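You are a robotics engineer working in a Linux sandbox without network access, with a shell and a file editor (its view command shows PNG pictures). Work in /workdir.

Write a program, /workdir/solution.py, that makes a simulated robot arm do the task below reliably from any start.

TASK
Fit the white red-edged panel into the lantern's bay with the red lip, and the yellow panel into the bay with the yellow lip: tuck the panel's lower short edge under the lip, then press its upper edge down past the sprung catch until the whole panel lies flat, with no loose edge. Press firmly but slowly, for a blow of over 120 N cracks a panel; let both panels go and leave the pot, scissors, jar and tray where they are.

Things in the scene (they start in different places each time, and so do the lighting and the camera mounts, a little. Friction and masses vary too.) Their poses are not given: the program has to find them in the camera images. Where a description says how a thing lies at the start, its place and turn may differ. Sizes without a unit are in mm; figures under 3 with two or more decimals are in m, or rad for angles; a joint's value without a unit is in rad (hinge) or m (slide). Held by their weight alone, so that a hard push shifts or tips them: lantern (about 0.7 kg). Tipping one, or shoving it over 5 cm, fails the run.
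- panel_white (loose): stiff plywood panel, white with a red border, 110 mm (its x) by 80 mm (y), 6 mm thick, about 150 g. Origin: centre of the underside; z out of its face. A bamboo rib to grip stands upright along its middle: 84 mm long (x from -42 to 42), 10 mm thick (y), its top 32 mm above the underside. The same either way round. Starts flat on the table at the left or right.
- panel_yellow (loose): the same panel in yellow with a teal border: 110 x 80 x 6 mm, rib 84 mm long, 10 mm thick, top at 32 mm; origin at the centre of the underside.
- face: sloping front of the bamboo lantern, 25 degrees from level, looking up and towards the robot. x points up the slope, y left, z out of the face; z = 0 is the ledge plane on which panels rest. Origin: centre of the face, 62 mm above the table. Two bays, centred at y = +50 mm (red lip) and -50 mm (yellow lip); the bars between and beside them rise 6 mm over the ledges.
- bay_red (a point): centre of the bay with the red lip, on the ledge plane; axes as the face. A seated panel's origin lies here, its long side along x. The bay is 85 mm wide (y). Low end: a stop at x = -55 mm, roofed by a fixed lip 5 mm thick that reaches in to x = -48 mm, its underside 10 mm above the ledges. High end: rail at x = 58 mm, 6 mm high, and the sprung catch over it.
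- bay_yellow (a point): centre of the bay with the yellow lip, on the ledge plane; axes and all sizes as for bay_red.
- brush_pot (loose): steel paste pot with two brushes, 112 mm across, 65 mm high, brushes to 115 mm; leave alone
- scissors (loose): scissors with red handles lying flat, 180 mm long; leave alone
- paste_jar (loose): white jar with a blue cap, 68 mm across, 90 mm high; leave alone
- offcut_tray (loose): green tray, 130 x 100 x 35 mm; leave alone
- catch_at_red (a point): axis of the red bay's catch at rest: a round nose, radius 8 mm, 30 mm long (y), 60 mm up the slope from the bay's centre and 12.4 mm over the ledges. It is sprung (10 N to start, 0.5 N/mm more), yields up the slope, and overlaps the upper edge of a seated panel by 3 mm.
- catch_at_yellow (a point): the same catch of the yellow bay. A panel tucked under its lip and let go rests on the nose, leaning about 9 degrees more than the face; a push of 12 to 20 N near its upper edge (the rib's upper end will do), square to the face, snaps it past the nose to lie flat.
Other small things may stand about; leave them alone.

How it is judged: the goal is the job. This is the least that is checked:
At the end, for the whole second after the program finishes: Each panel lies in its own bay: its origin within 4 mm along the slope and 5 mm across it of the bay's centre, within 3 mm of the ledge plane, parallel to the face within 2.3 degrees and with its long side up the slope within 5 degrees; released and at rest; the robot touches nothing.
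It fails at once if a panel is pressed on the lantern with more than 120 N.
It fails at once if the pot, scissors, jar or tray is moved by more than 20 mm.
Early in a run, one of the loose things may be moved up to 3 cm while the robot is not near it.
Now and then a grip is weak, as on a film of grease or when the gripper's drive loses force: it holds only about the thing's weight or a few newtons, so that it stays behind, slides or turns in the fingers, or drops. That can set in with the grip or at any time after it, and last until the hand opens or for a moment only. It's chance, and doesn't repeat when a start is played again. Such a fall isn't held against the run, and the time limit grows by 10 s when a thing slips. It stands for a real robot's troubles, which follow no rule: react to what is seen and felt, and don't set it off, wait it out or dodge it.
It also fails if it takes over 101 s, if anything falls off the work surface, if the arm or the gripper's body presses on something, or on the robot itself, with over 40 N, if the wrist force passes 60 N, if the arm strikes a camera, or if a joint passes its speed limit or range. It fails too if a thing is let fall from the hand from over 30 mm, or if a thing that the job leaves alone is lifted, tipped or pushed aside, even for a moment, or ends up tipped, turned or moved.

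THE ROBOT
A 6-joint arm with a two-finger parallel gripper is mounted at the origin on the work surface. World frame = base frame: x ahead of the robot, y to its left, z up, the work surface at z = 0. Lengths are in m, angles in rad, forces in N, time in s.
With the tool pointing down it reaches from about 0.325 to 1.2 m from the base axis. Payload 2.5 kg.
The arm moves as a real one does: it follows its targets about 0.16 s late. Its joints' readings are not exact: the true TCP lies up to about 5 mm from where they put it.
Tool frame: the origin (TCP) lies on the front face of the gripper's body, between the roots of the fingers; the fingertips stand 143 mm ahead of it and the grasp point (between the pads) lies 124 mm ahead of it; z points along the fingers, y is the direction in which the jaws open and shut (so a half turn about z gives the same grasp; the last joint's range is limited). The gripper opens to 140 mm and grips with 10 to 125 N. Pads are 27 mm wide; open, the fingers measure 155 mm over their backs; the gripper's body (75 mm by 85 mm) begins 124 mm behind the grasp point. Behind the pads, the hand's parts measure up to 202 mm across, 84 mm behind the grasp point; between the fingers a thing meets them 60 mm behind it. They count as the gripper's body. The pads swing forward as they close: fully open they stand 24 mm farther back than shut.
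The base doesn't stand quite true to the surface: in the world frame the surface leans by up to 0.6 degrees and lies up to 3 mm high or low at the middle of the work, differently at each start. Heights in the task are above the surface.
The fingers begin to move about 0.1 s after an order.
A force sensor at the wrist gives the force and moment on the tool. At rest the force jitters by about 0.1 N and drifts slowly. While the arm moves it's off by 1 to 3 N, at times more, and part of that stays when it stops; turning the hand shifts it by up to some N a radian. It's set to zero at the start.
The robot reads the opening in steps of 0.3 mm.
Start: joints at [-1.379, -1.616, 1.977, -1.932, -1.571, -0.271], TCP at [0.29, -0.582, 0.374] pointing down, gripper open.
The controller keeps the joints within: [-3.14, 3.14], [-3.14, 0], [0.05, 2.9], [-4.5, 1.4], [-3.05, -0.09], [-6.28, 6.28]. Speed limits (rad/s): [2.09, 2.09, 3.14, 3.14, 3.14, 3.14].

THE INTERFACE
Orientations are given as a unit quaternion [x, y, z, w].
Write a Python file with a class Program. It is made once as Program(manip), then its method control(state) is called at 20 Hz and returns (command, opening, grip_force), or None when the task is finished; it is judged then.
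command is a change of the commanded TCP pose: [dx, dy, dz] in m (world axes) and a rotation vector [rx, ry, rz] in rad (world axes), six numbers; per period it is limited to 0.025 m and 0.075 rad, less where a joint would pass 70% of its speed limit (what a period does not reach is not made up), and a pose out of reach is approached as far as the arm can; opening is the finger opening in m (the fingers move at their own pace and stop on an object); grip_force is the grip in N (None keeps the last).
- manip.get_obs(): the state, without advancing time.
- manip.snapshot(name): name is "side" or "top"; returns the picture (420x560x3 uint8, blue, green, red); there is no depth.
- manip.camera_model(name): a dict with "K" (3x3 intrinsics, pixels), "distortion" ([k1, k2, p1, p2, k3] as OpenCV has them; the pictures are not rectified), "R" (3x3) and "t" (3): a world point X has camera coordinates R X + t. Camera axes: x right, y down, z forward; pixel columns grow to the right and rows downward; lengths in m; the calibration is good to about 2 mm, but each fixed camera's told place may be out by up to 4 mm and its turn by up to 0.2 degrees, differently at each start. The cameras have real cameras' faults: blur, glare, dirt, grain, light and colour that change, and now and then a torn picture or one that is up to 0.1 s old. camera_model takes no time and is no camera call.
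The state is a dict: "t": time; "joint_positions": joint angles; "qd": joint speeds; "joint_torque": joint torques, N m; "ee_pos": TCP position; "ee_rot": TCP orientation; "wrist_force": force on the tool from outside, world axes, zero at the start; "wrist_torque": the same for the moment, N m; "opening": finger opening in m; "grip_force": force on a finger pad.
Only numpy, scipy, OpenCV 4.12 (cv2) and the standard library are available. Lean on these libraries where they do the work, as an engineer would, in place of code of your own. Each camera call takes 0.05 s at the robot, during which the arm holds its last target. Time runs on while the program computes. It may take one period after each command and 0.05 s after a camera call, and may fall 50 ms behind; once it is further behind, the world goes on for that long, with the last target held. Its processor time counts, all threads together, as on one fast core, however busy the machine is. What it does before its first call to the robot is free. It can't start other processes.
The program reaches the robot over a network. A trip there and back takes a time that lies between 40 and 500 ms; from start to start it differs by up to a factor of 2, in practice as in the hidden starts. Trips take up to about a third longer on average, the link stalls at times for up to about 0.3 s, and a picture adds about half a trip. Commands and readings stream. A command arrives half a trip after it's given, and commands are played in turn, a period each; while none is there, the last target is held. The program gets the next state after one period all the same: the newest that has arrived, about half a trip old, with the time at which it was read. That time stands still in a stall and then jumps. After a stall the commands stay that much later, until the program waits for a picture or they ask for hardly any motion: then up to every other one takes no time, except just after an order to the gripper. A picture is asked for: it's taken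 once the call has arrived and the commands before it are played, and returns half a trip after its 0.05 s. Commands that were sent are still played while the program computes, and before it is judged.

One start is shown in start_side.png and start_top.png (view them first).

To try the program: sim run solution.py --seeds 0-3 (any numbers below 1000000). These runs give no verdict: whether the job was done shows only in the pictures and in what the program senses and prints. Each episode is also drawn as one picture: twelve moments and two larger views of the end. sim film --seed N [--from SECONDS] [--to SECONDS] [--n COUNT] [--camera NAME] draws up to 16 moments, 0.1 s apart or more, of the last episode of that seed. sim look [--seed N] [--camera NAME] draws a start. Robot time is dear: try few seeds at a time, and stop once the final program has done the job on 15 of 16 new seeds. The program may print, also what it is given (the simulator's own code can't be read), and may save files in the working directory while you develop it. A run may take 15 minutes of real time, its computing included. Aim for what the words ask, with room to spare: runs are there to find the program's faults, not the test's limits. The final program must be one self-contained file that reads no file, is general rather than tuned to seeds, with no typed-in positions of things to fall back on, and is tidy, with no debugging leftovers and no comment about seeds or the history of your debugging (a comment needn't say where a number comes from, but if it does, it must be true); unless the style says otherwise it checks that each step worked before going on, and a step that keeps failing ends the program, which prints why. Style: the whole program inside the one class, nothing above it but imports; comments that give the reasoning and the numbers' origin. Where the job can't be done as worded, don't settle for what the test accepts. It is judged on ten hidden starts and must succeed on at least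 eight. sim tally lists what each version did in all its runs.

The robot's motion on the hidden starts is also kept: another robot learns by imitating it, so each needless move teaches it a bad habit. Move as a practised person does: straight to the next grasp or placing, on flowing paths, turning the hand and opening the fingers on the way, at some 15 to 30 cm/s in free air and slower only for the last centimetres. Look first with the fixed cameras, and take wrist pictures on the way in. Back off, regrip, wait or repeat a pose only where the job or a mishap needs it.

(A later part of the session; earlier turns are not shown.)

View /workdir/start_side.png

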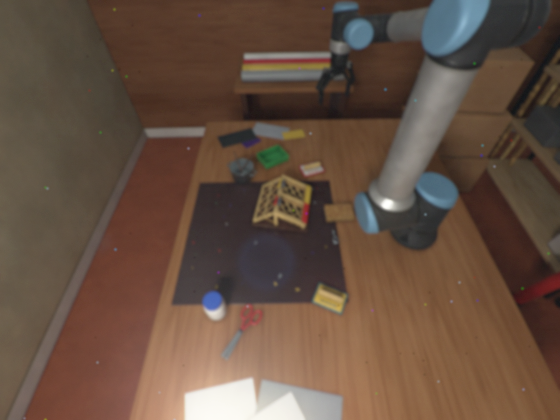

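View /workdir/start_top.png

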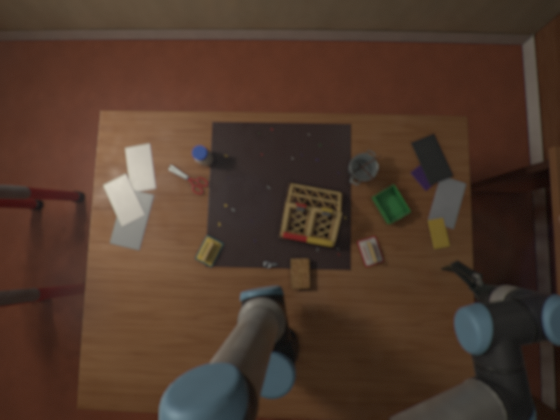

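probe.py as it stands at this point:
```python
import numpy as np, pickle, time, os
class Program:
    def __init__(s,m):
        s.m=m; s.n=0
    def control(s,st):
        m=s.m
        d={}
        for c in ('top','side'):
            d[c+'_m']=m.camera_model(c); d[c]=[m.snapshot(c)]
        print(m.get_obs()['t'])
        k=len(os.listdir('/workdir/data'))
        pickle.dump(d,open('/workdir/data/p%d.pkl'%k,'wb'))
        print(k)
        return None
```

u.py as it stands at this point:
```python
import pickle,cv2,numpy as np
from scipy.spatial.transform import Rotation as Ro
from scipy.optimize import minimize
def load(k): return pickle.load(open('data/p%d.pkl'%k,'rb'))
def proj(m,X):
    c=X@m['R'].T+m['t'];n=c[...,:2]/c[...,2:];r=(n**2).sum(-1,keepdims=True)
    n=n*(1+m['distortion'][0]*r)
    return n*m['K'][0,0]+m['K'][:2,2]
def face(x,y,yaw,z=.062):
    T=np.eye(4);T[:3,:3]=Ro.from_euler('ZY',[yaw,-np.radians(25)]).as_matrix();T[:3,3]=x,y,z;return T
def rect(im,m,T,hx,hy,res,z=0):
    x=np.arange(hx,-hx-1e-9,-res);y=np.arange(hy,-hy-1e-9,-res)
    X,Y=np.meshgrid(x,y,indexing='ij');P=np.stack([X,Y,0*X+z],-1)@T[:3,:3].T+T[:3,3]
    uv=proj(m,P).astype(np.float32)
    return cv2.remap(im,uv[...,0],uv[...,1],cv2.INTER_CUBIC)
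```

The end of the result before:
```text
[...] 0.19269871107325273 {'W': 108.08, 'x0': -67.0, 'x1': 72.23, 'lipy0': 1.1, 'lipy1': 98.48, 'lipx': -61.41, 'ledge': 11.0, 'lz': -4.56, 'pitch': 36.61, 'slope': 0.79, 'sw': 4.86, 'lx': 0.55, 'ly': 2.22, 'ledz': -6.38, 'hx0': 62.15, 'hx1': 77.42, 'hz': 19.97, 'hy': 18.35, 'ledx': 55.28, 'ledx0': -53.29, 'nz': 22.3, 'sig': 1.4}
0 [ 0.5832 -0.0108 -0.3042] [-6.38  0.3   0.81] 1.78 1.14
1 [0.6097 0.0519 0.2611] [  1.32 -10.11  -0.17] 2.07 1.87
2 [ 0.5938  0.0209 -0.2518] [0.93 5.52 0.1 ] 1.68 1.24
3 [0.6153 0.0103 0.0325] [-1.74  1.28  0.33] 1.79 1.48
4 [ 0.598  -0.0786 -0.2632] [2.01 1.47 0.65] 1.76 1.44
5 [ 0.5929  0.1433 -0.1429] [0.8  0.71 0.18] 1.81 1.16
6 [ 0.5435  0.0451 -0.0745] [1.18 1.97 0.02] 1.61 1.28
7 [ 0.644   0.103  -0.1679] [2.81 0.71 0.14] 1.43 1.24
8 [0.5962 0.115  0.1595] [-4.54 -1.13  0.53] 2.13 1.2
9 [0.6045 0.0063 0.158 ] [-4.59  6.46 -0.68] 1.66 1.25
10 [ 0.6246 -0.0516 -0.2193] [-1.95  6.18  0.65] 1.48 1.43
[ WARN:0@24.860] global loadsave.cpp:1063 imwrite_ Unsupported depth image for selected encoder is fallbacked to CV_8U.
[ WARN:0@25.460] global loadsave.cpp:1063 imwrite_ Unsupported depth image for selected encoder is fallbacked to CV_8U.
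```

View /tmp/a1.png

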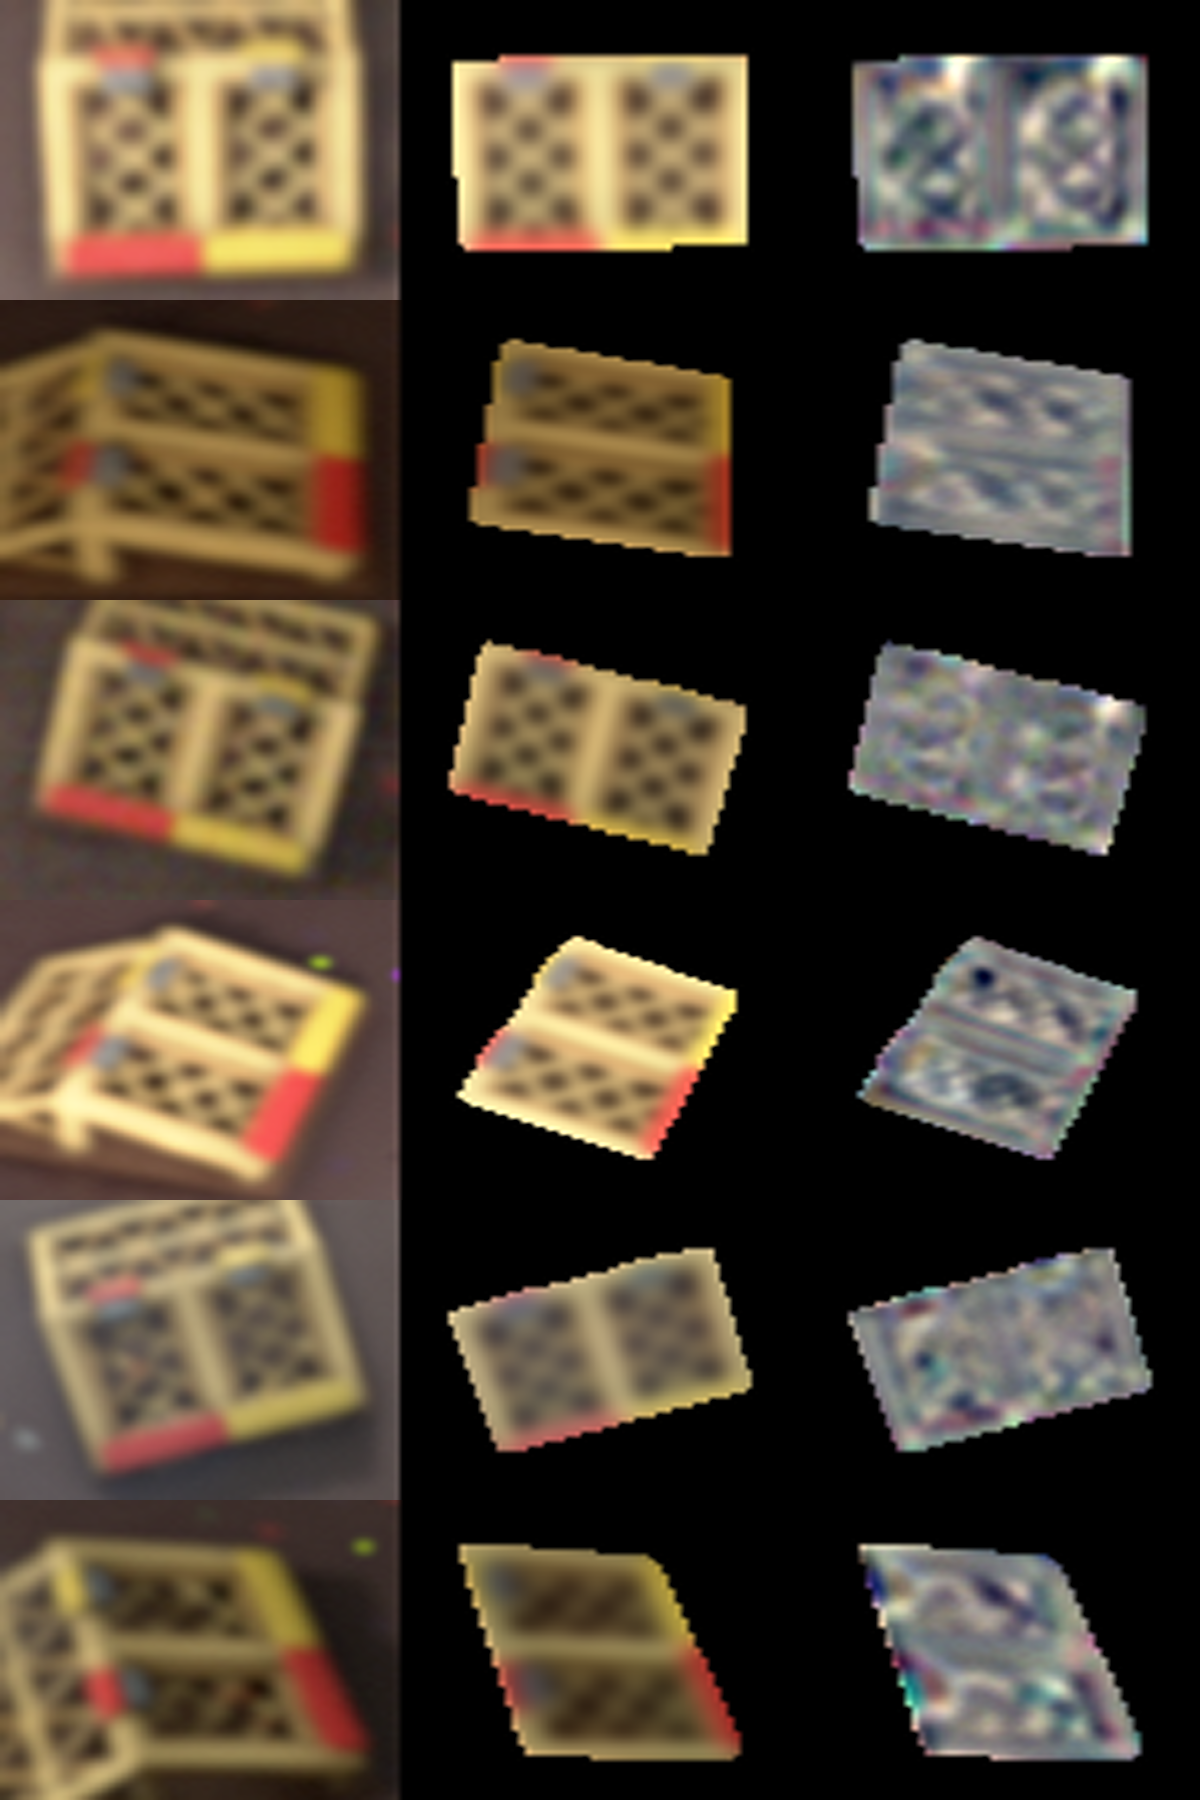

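```bash
cd /workdir; ls pics; sim film --seed 3 --n 1; sim film --seed 3 --camera foo; sim run probe.py --seeds 12 --film; ls -la pics
```

```text
look_1.png
picture: /workdir/pics/part_0_3.png
seed 12: ran (2.0 s, 0.05 s of it while the program computed)
  peaks (forces smoothed over 0.04 s; joint_speed as a share of its limit): {'wrist_N': 0.04, 'joint_speed': 0.0}
  printed:
    0.6167
    12
1 run
total 656
drwxr-xr-x 2 agent agent   4096 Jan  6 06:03 .
drwxr-xr-x 4 agent agent   4096 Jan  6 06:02 ..
-rw-r--r-- 1 agent agent 255986 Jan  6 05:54 look_1.png
-rw-r--r-- 1 agent agent 401883 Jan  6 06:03 part_0_3.png
refused: cameras: side, top
```

View /workdir/pics/part_0_3.png

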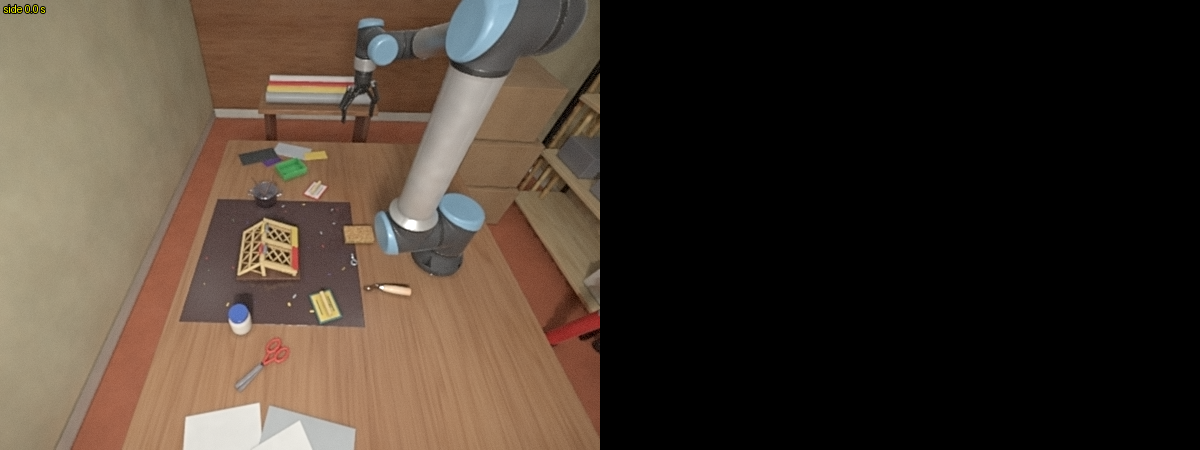

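```bash
cd /workdir; cat > z.py <<'E'
import cv2,numpy as np,subprocess
o=[]
for s in (3,0):
  r=[]
  for c,(x,y) in(('top',(245,175)),('side',(225,190))):
    f=subprocess.check_output(f'sim film --seed {s} --n 1 --camera {c}',shell=True,text=True).split()[-1]
    a=cv2.imread(f);r.append(cv2.resize(a[y:y+140,x:x+125],None,fx=7,fy=7,interpolation=cv2.INTER_LANCZOS4))
  o.append(np.hstack(r))
cv2.imwrite('/tmp/a.png',np.vstack(o))
E
python3 z.py
```

View /tmp/a.png

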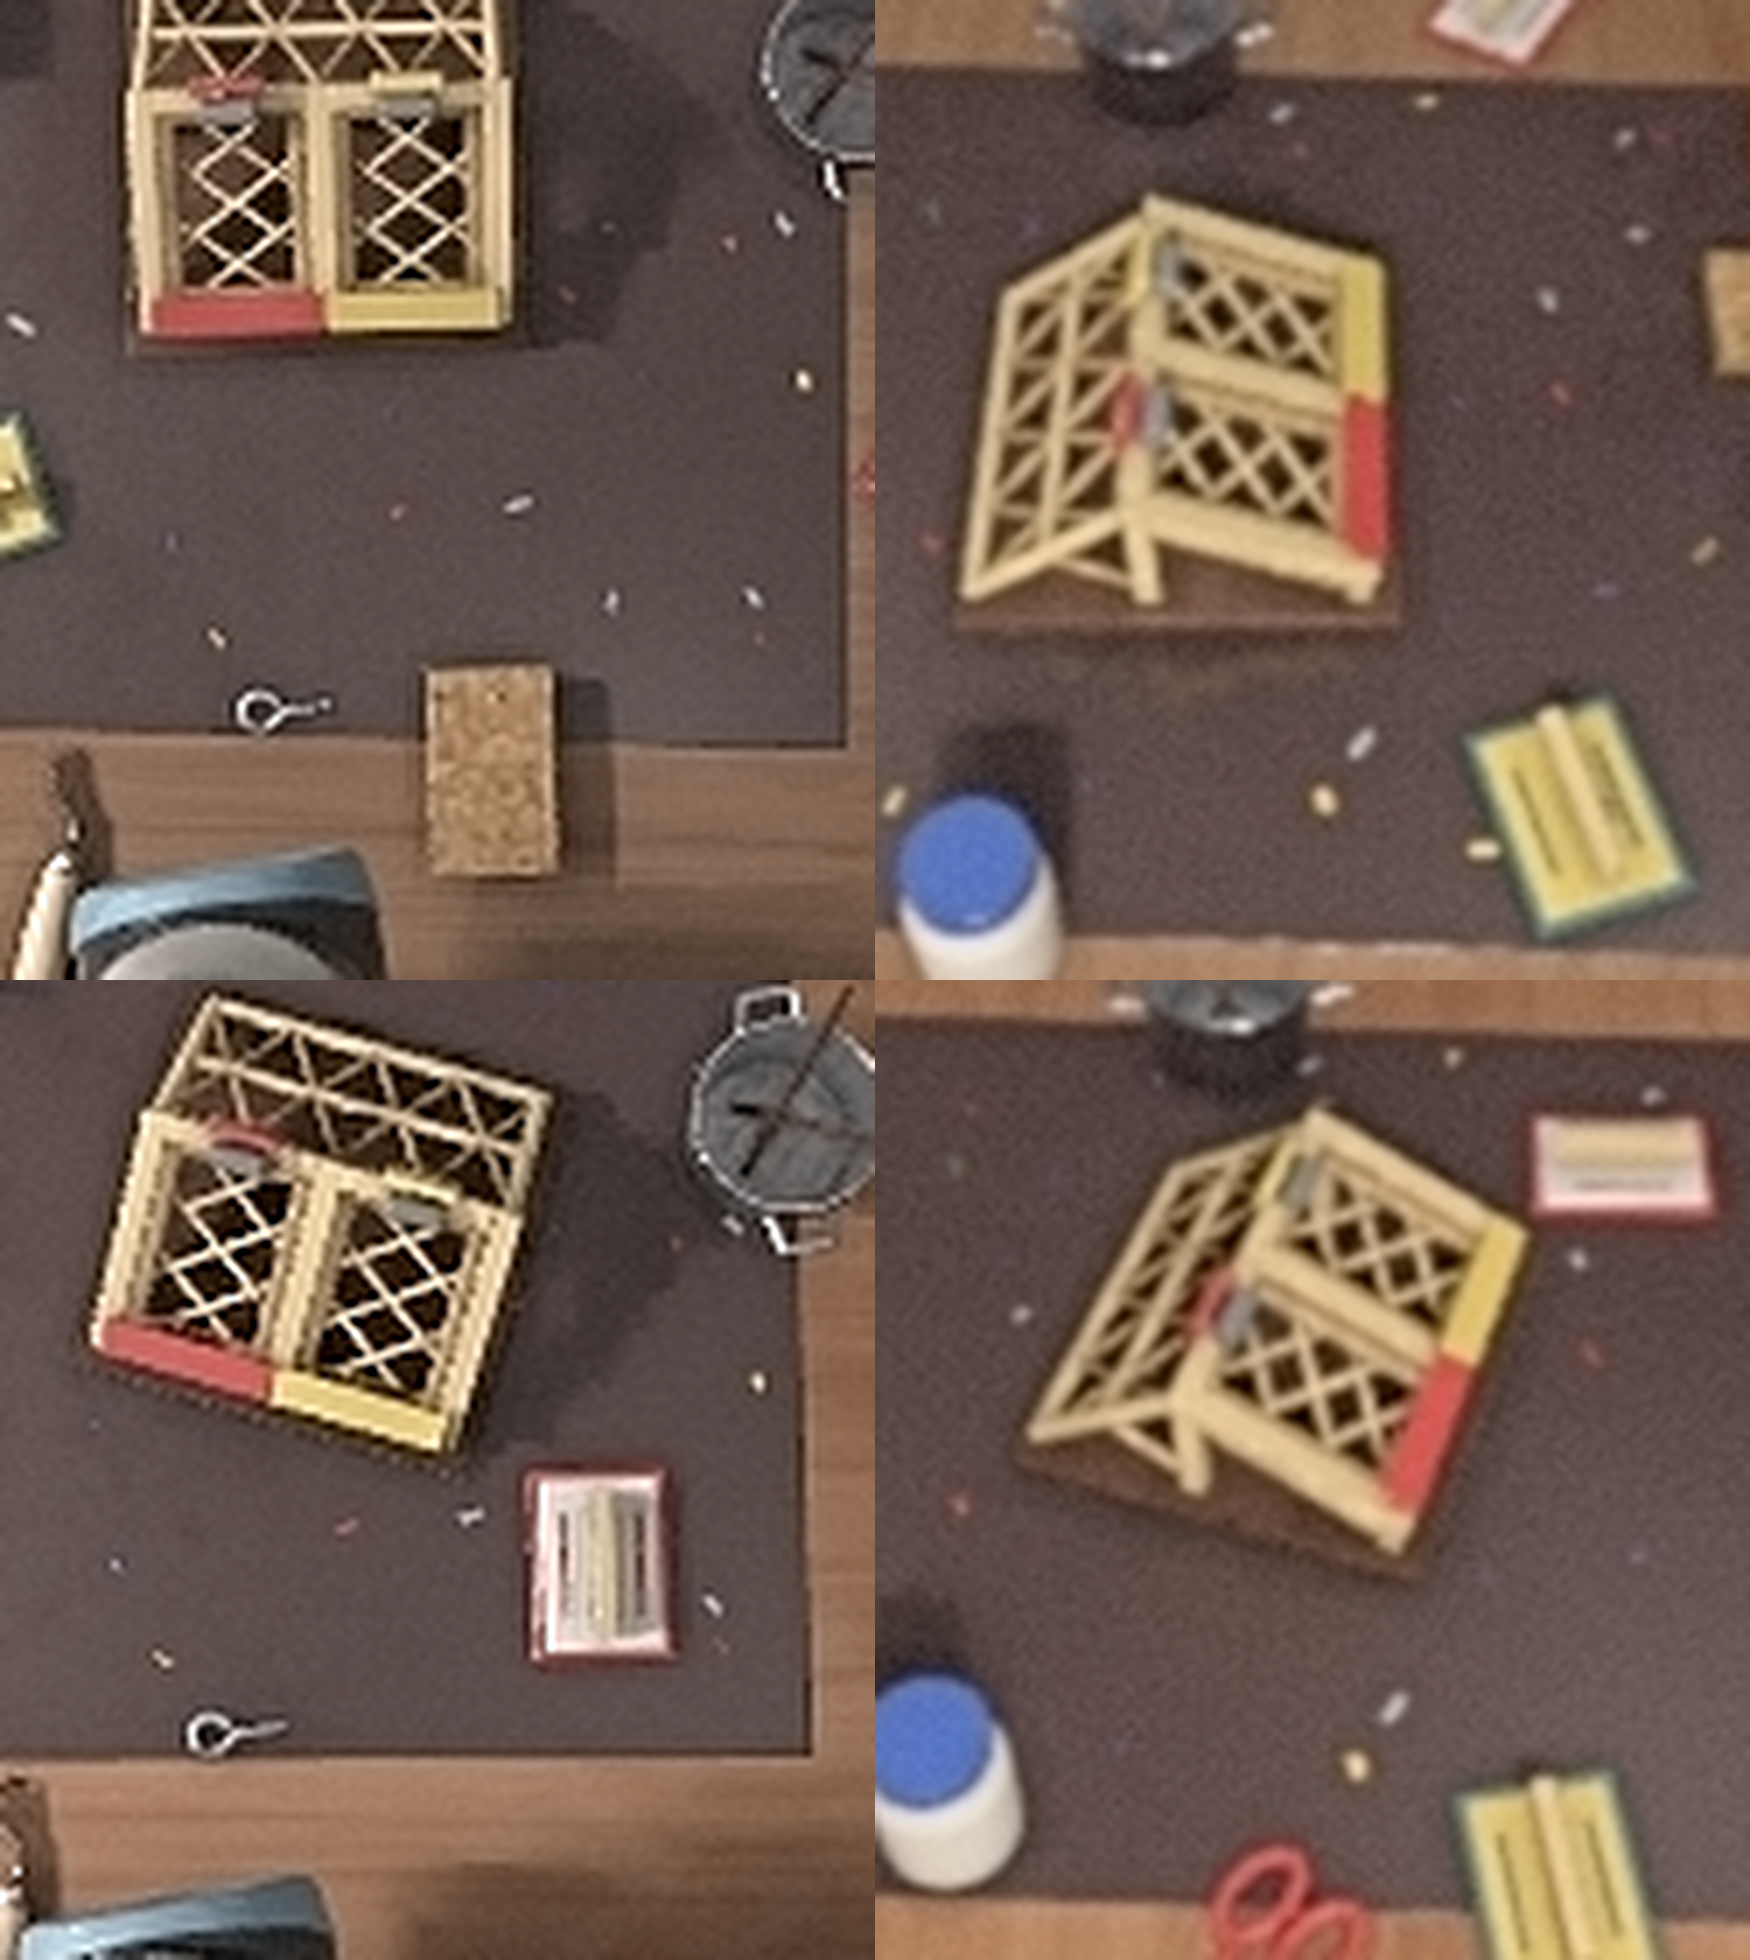

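```bash
cd /workdir; cat > m.py <<'E'
from u import *
import time
cv2.setNumThreads(1)
def box(x,y,z,cls):
    (a,b),(c,d),(e,f)=x,sorted(y),z
    q=[[(a,c,f),(b,c,f),(b,d,f),(a,d,f)],[(b,c,e),(b,d,e),(b,d,f),(b,c,f)],[(a,d,e),(a,c,e),(a,c,f),(a,d,f)],[(b,d,e),(a,d,e),(a,d,f),(b,d,f)],[(a,c,e),(b,c,e),(b,c,f),(a,c,f)]]
    return [(u,c,0) for u,c in zip(q,cls)]
def flat(x,y,z,c): return box(x,y,(z,z),[c])
def rod(a,b,d,c): return [([a,b,b,a],c,d)]
LP=dict(W=107,x0=-67,x1=70,lipy0=1,lipy1=98,lipx=-67,ledge=11,lz=-6,pitch=36.6,slope=.79,sw=4,lx=0,ly=0,dz=0,ledz=-8,barz=-8,hx0=68,hx1=80,hz=20,hy=19,ledx=52,ledx0=-52,
 bx0=-75,bx1=175,by=115,bz=10,rx0=60,rz0=80,rx1=165,rz1=14,ry=100,rd=9,px=58,py=100,pd=13,qx=-55,mid=.5,rail=6)
s25,c25=np.sin(np.radians(25)),np.cos(np.radians(25))
def pack(F): return np.array([f[0] for f in F],float)*1e-3,np.array([f[1] for f in F]),np.array([f[2] for f in F])*1e-3
def lantern(p):
    globals().update(p);F=[]
    F+=flat((bx0,bx1),(-by,by),bz,10)
    F+=[([(rx0,-ry,rz0),(rx1,-ry,rz1),(rx1,ry,rz1),(rx0,ry,rz0)],11,0)]
    for y in(-ry,ry):F+=rod((rx0,y,rz0),(rx1,y,rz1),rd,12)
    for t,d in((mid,rd*.7),(1,rd)):
        x,z=rx0+t*(rx1-rx0),rz0+t*(rz1-rz0);F+=rod((x,-ry,z),(x,ry,z),d,12)
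    for y in(-py,py):F+=rod((px,y,bz+5),(px,y,80),pd,13)+rod((qx,y,bz+5),(qx,y,30),pd,13)
    R=face(0,0,0)[:3,:3];F=[((np.array(q)-(0,0,62))@R,c,d) for q,c,d in F]
    F+=flat((-60,65),(-W+8,W-8),lz,1)
    for yc in(50,-50):
        for k in(-1,0,1):
            for s in(1,-1):
                F+=rod((lx+k*pitch-s*slope*36,yc+ly-36,lz+s*dz),(lx+k*pitch+s*slope*36,yc+ly+36,lz+s*dz),sw,2)
    L=[3]*5;B=[5,6,6,6,6]
    F+=box((ledx,60),(-93,93),(ledz,0),L)+box((-60,ledx0),(-93,93),(ledz,0),L)
    for y in((-93,-92.5+ledge),(-7.5-ledge,7.5+ledge),(92.5-ledge,93)): F+=box((-58,58),y,(ledz,0),L)
    F+=box((58,x1),(-W,W),(0,6),B)
    for y in((-W,-92.5),(-7.5,7.5),(92.5,W)): F+=box((x0,x1),y,(0,6),B)
    F+=box((x0,x1),(-W,W),(barz,0),[6]*5)[3:]
    for s,c in((-1,7),(1,8)):
        F+=box((lipx,-55),(s*lipy0,s*lipy1),(0,10),[c]*5)+box((lipx,-48),(s*lipy0,s*lipy1),(10,15),[c]*5)
        F+=box((hx0,hx1),(s*50-hy,s*50+hy),(6,hz),[c]*5)
        F+=box((53,67),(s*35,s*65),(8,18),[9]*5)
    return pack(F)
PP=dict(b=5,bx=5,ly=22,lx=32,rz=32,ry=5)
def panel(p):
    globals().update(p)
    F=box((-55,55),(-40,40),(0,6),[1]*5)+flat((bx-55,55-bx),(b-40,40-b),6,2)+flat((-42,42),(0,18),6,6)+flat((-42,42),(-18,0),6,7)+rod((-lx,ly,6),(lx,ly,6),3,8)+rod((-lx,-ly,6),(lx,-ly,6),3,9)+box((-42,42),(-ry,ry),(6,rz),[3,4,4,5,5])
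    return pack(F)
class View:
    def __init__(s,im,m,gamma=1):
        s.raw=cv2.undistort(im,m['K'],m['distortion']).astype(np.float32)/255;s.g=gamma
        s.P=m['K']@np.c_[m['R'],m['t']];s.f=m['K'][0,0]
    def pr(s,T,V):
        M=s.P@T;h=V@M[:,:3].T+M[:,3];return h[...,:2]/h[...,2:],h[...,2]
S=6
def cover(v,T,mod,roi,sig):
    V,C,D=mod;x,y,w,h=roi;n=C.max()+1
    uv,z=v.pr(T,V);uv=(uv-(x,y)+.5)*S-.5
    a=uv[:,1]-uv[:,0];nn=a[:,::-1]*(1,-1)/(np.hypot(*a.T)[:,None]+1e-9)*(D*v.f*S/2/z[:,0])[:,None]
    uv=uv+nn[:,None]*np.array([-1,-1,1,1])[:,None]
    a,b=uv[:,2]-uv[:,0],uv[:,3]-uv[:,1]
    vis=a[:,0]*b[:,1]-a[:,1]*b[:,0]<0
    lab=np.zeros((h*S,w*S),np.uint8)
    for q,c in zip(np.round(uv[vis]*16).astype(np.int32),C[vis]): cv2.fillConvexPoly(lab,q,int(c),8,4)
    idx=((np.arange(h*S)//S*w)[:,None]+np.arange(w*S)//S)*n
    cov=np.bincount((idx+lab).ravel(),minlength=h*w*n).reshape(h,w,n).astype(np.float32)/S**2
    return cv2.GaussianBlur(cov,(0,0),sig)
class Fit:
    def __init__(s,v,T,mod,sig,lim):
        s.v=v;uv=v.pr(T,mod[0])[0].reshape(-1,2);lo=np.floor(uv.min(0)).astype(int)-6;hi=np.ceil(uv.max(0)).astype(int)+7
        s.roi=(*lo,*(hi-lo));s.im=v.raw[lo[1]:hi[1],lo[0]:hi[0]]
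        s.mask=cover(v,T,mod,s.roi,sig)[...,0]<lim
        yy,xx=np.nonzero(s.mask);xx=(xx-xx.mean())/30;yy=(yy-yy.mean())/30
        s.poly=np.c_[xx,yy,xx*xx,xx*yy,yy*yy];raw=s.im[s.mask];s.obs=raw**v.g;s.w0=1/(v.g*np.maximum(raw,.15*raw.max())**(v.g-1));s.w=s.w0;s.sat=raw>.97
        for i in range(3):
            r=s.res(T,mod,sig).reshape(-1,3)/s.w*s.w0;r[s.sat&(r>0)]*=.05;s.e=1.5*np.median(abs(r[~s.sat]))
            s.w=s.w0/np.sqrt(1+(r/(2.5*s.e))**2)*np.where(s.sat&(r>0),.05,1)
    def res(s,T,mod,sig):
        c=cover(s.v,T,mod,s.roi,sig)[s.mask];A=np.c_[c,s.poly*(1-c[:,:1]),s.poly*c[:,:1]]
        s.col=np.array([np.linalg.solve(B.T@B+1e-3*np.eye(A.shape[1]),B.T@(o*w)) for B,o,w in[(A*w[:,None],o,w) for w,o in zip(s.w.T,s.obs.T)]]).T
        s.pred=A@s.col
        return ((s.pred-s.obs)*s.w).ravel()
def gn(f,x,st,it):
    x=np.array(x,float);st=np.array(st)
    for i in range(it):
        r=f(x);J=np.array([(f(x+d)-f(x-d))/2 for d in np.diag(st)]).T
        x+=np.clip(np.linalg.lstsq(J,-r,rcond=None)[0],-4,4)*st
    return x,f(x).std()
E
cat > v3.py <<'E'
from m import *
X=pickle.load(open('/tmp/X1.pkl','rb'))[0];mod=lantern(LP)
import sys
g=float(sys.argv[1])
V={};SG={}
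for k in range(11):
    d=load(k)
    for c in('top','side'):
        V[k,c]=v=View(d[c][0],d[c+'_m'],g);SG[k,c]=1.4
names=[n for n in LP if n not in('rail','ly','lx')];p=dict(LP)
st=np.array([{'slope':.04,'mid':.02}.get(n,1.) for n in names])
for it in range(8):
    mod=lantern(p);H=np.eye(len(names))*10;b=np.zeros(len(names));E=[]
    mods=[(lantern({**p,n:p[n]+s}),lantern({**p,n:p[n]-s})) for n,s in zip(names,st)]
    for key,v in V.items():
        F=Fit(v,face(*X[key]),mod,SG[key],.97)
        f=lambda x:F.res(face(*x[:3]),mod,x[3]);s4=[.001,.001,.01,.05]
        x,e=gn(f,[*X[key],SG[key]],s4,2);X[key]=x[:3];SG[key]=x[3];E.append(F.e)
        T=face(*x[:3]);J=np.array([(F.res(T,a,x[3])-F.res(T,c,x[3]))/2 for a,c in mods]).T/e
        Jp=np.array([(f(x+d)-f(x-d))/2 for d in np.diag(s4)]).T
        J-=Jp@np.linalg.lstsq(Jp,J,rcond=None)[0];H+=J.T@J;b-=J.T@f(x)/e
    for n,dd in zip(names,np.clip(np.linalg.solve(H,b)*1.3,-3,3)*st):p[n]+=dd
    print(np.mean(E),{n:round(float(x),2) for n,x in p.items()} if it>5 else '')
mod=lantern(p);ims=[]
for k in range(11):
    print(k,X[k,'top'].round(4),((X[k,'side']-X[k,'top'])*[1e3,1e3,57.3]).round(2),round(SG[k,'top'],2),round(SG[k,'side'],2))
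for key in[(3,'top'),(3,'side'),(2,'top'),(2,'side'),(1,'top'),(1,'side')]:
    F=Fit(V[key],face(*X[key]),mod,SG[key],.97);r=F.res(face(*X[key]),mod,SG[key]).reshape(-1,3)
    a=F.im*0;a[F.mask]=np.maximum(F.pred,0)**(1/g);b=F.im*0;b[F.mask]=.5+3*r
    ims.append(cv2.resize(np.hstack([F.im,a,b]),(1000,320),interpolation=cv2.INTER_CUBIC))
cv2.imwrite('/tmp/a%s.png'%sys.argv[1],np.clip(np.vstack(ims)*255,0,255).astype(np.uint8));pickle.dump((X,p),open('/tmp/Y%s.pkl'%sys.argv[1],'wb'))
E
export OMP_NUM_THREADS=1 OPENBLAS_NUM_THREADS=1; time (python3 v3.py 1 >/tmp/o1 & python3 v3.py 1.5 >/tmp/o3 & python3 v3.py 2.2 >/tmp/o2; wait); cat /tmp/o1 /tmp/o3 /tmp/o2
```

View /tmp/a2.2.png

```text
0.05210426280777552 
0.04162204369843126 
0.03910605799767911 
0.0375217482912102 
0.03466679194177844 
0.03163112185505145 
0.030634806406369883 {'W': 110.32, 'x0': -73.38, 'x1': 70.62, 'lipy0': 1.99, 'lipy1': 97.11, 'lipx': -73.9, 'ledge': 10.51, 'lz': -8.02, 'pitch': 36.61, 'slope': 0.81, 'sw': 10.29, 'lx': 0.0, 'ly': 0.0, 'dz': 0.24, 'ledz': -9.98, 'barz': -7.33, 'hx0': 62.64, 'hx1': 76.59, 'hz': 18.65, 'hy': 18.14, 'ledx': 55.75, 'ledx0': -54.99, 'bx0': -70.11, 'bx1': 159.9, 'by': 116.75, 'bz': 4.06, 'rx0': 61.23, 'rz0': 82.91, 'rx1': 148.5, 'rz1': 16.99, 'ry': 100.96, 'rd': 13.87, 'px': 55.2, 'py': 104.14, 'pd': 15.16, 'qx': -58.46, 'mid': 0.51, 'rail': 6.0}
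0.030129016471435177 {'W': 110.35, 'x0': -73.38, 'x1': 70.67, 'lipy0': 2.01, 'lipy1': 97.2, 'lipx': -73.98, 'ledge': 10.55, 'lz': -8.03, 'pitch': 36.64, 'slope': 0.81, 'sw': 10.78, 'lx': 0.0, 'ly': 0.0, 'dz': 0.3, 'ledz': -10.17, 'barz': -7.23, 'hx0': 62.69, 'hx1': 76.71, 'hz': 18.44, 'hy': 18.18, 'ledx': 55.95, 'ledx0': -55.36, 'bx0': -69.84, 'bx1': 160.03, 'by': 117.18, 'bz': 4.1, 'rx0': 64.07, 'rz0': 80.95, 'rx1': 148.51, 'rz1': 16.78, 'ry': 101.04, 'rd': 13.66, 'px': 55.25, 'py': 104.07, 'pd': 15.32, 'qx': -58.56, 'mid': 0.5, 'rail': 6.0}
0 [ 0.5827 -0.0089 -0.2912] [-6.11 -1.9  -0.05] 1.34 1.33
1 [0.6098 0.0522 0.2681] [ 3.06 -8.91  0.28] 1.51 1.49
2 [ 0.5931  0.0232 -0.2453] [ 1.59  3.45 -0.24] 1.41 1.32
3 [0.6152 0.0115 0.0499] [-0.82  0.6  -0.46] 1.36 1.34
4 [ 0.5966 -0.0773 -0.2557] [3.46 0.77 0.3 ] 1.35 1.37
5 [ 0.5929  0.1465 -0.1379] [ 0.8  -2.74  0.35] 1.4 1.4
6 [ 0.5417  0.0472 -0.0748] [ 2.06 -1.32 -0.17] 1.44 1.31
7 [ 0.6439  0.1058 -0.1669] [ 2.82 -1.8  -0.21] 1.27 1.31
8 [0.5939 0.1179 0.1732] [-3.34 -4.28 -0.29] 1.42 1.22
9 [0.6044 0.007  0.1652] [-4.32  5.42  0.34] 1.48 1.31
10 [ 0.6234 -0.0502 -0.2135] [-1.2   5.27  0.28] 1.31 1.37
0.0499285886150528 
0.04171990751840269 
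0.03986891979336246 
0.037920060633976994 
0.0354576626050229 
0.03206477322935081 
0.031153653565902693 {'W': 109.25, 'x0': -72.34, 'x1': 69.89, 'lipy0': 1.34, 'lipy1': 98.03, 'lipx': -73.03, 'ledge': 9.78, 'lz': -7.73, 'pitch': 36.55, 'slope': 0.81, 'sw': 8.05, 'lx': 0.0, 'ly': 0.0, 'dz': 0.2, 'ledz': -8.9, 'barz': -7.44, 'hx0': 61.32, 'hx1': 75.91, 'hz': 18.73, 'hy': 18.52, 'ledx': 54.45, 'ledx0': -56.65, 'bx0': -69.04, 'bx1': 159.36, 'by': 116.03, 'bz': 4.9, 'rx0': 61.44, 'rz0': 82.84, 'rx1': 148.04, 'rz1': 17.41, 'ry': 100.72, 'rd': 11.95, 'px': 55.23, 'py': 103.3, 'pd': 14.02, 'qx': -58.52, 'mid': 0.51, 'rail': 6.0}
0.03033823281810497 {'W': 109.23, 'x0': -72.19, 'x1': 69.9, 'lipy0': 1.35, 'lipy1': 98.09, 'lipx': -73.09, 'ledge': 9.88, 'lz': -7.86, 'pitch': 36.55, 'slope': 0.81, 'sw': 8.51, 'lx': 0.0, 'ly': 0.0, 'dz': 0.16, 'ledz': -9.1, 'barz': -7.38, 'hx0': 61.9, 'hx1': 76.04, 'hz': 18.92, 'hy': 18.53, 'ledx': 55.06, 'ledx0': -56.46, 'bx0': -68.26, 'bx1': 159.21, 'by': 116.42, 'bz': 5.04, 'rx0': 60.52, 'rz0': 83.6, 'rx1': 148.1, 'rz1': 17.13, 'ry': 100.74, 'rd': 11.89, 'px': 55.17, 'py': 103.46, 'pd': 14.01, 'qx': -58.68, 'mid': 0.52, 'rail': 6.0}
0 [ 0.5828 -0.0089 -0.292 ] [-6.04 -1.72  0.03] 1.41 1.34
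1 [0.6099 0.0522 0.2687] [ 3.11 -8.47  0.23] 1.49 1.44
2 [ 0.5933  0.0232 -0.2453] [ 1.57  3.78 -0.2 ] 1.39 1.32
3 [0.6153 0.0116 0.0494] [-0.75  0.73 -0.34] 1.38 1.33
4 [ 0.5968 -0.0773 -0.2553] [3.46 1.03 0.3 ] 1.33 1.32
5 [ 0.5931  0.1464 -0.1379] [ 0.71 -2.36  0.26] 1.39 1.45
6 [ 0.5418  0.0471 -0.0752] [ 2.09 -0.98 -0.15] 1.43 1.31
7 [ 0.644   0.1058 -0.1666] [ 2.85 -1.51 -0.22] 1.3 1.37
8 [0.594  0.1179 0.1729] [-3.21 -4.1  -0.22] 1.4 1.27
9 [0.6045 0.007  0.1655] [-4.21  5.51  0.38] 1.51 1.31
10 [ 0.6235 -0.0502 -0.2138] [-1.22  5.68  0.31] 1.33 1.36
0.048336618105348526 
0.04258112047466769 
0.04068258103476827 
0.0377140531571353 
0.03486594782196642 
0.03261797438656778 
0.032256129093194454 {'W': 107.53, 'x0': -70.72, 'x1': 69.04, 'lipy0': 0.45, 'lipy1': 99.2, 'lipx': -71.66, 'ledge': 8.29, 'lz': -8.52, 'pitch': 36.55, 'slope': 0.82, 'sw': 5.67, 'lx': 0.0, 'ly': 0.0, 'dz': -0.39, 'ledz': -10.57, 'barz': -7.92, 'hx0': 61.48, 'hx1': 75.17, 'hz': 19.06, 'hy': 19.64, 'ledx': 53.77, 'ledx0': -57.86, 'bx0': -67.2, 'bx1': 157.58, 'by': 112.91, 'bz': 5.34, 'rx0': 63.22, 'rz0': 81.33, 'rx1': 147.93, 'rz1': 17.31, 'ry': 100.64, 'rd': 5.22, 'px': 55.63, 'py': 102.63, 'pd': 11.45, 'qx': -58.08, 'mid': 0.5, 'rail': 6.0}
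0.031646469706565136 {'W': 107.61, 'x0': -70.52, 'x1': 69.07, 'lipy0': 0.47, 'lipy1': 99.09, 'lipx': -71.72, 'ledge': 8.42, 'lz': -8.48, 'pitch': 36.53, 'slope': 0.82, 'sw': 5.19, 'lx': 0.0, 'ly': 0.0, 'dz': -0.37, 'ledz': -10.03, 'barz': -7.99, 'hx0': 61.27, 'hx1': 75.23, 'hz': 19.44, 'hy': 19.25, 'ledx': 54.04, 'ledx0': -57.5, 'bx0': -65.83, 'bx1': 157.6, 'by': 113.06, 'bz': 4.62, 'rx0': 61.82, 'rz0': 82.71, 'rx1': 147.99, 'rz1': 17.02, 'ry': 100.62, 'rd': 7.06, 'px': 55.7, 'py': 102.15, 'pd': 12.0, 'qx': -58.46, 'mid': 0.51, 'rail': 6.0}
0 [ 0.5827 -0.0088 -0.2937] [-6.06 -2.05  0.18] 1.57 1.39
1 [0.6099 0.0522 0.269 ] [ 3.09 -7.93  0.11] 1.53 1.46
2 [ 0.5932  0.0232 -0.2458] [ 1.6   3.57 -0.15] 1.42 1.36
3 [0.6152 0.0116 0.0488] [-0.67  0.48 -0.18] 1.45 1.37
4 [ 0.5968 -0.0772 -0.2558] [3.4  0.61 0.37] 1.37 1.28
5 [ 0.593   0.1465 -0.1375] [ 0.84 -2.49  0.18] 1.47 1.52
6 [ 0.5416  0.0473 -0.0742] [ 2.22 -1.11 -0.24] 1.42 1.33
7 [ 0.6439  0.106  -0.1664] [ 2.95 -1.86 -0.2 ] 1.36 1.49
8 [0.594  0.118  0.1728] [-3.23 -4.31 -0.11] 1.42 1.41
9 [0.6044 0.0071 0.1657] [-4.18  5.55  0.44] 1.6 1.4
10 [ 0.6235 -0.0501 -0.2148] [-1.32  5.2   0.43] 1.41 1.38

real	1m18.098s
user	3m43.843s
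sys	0m8.098s
```

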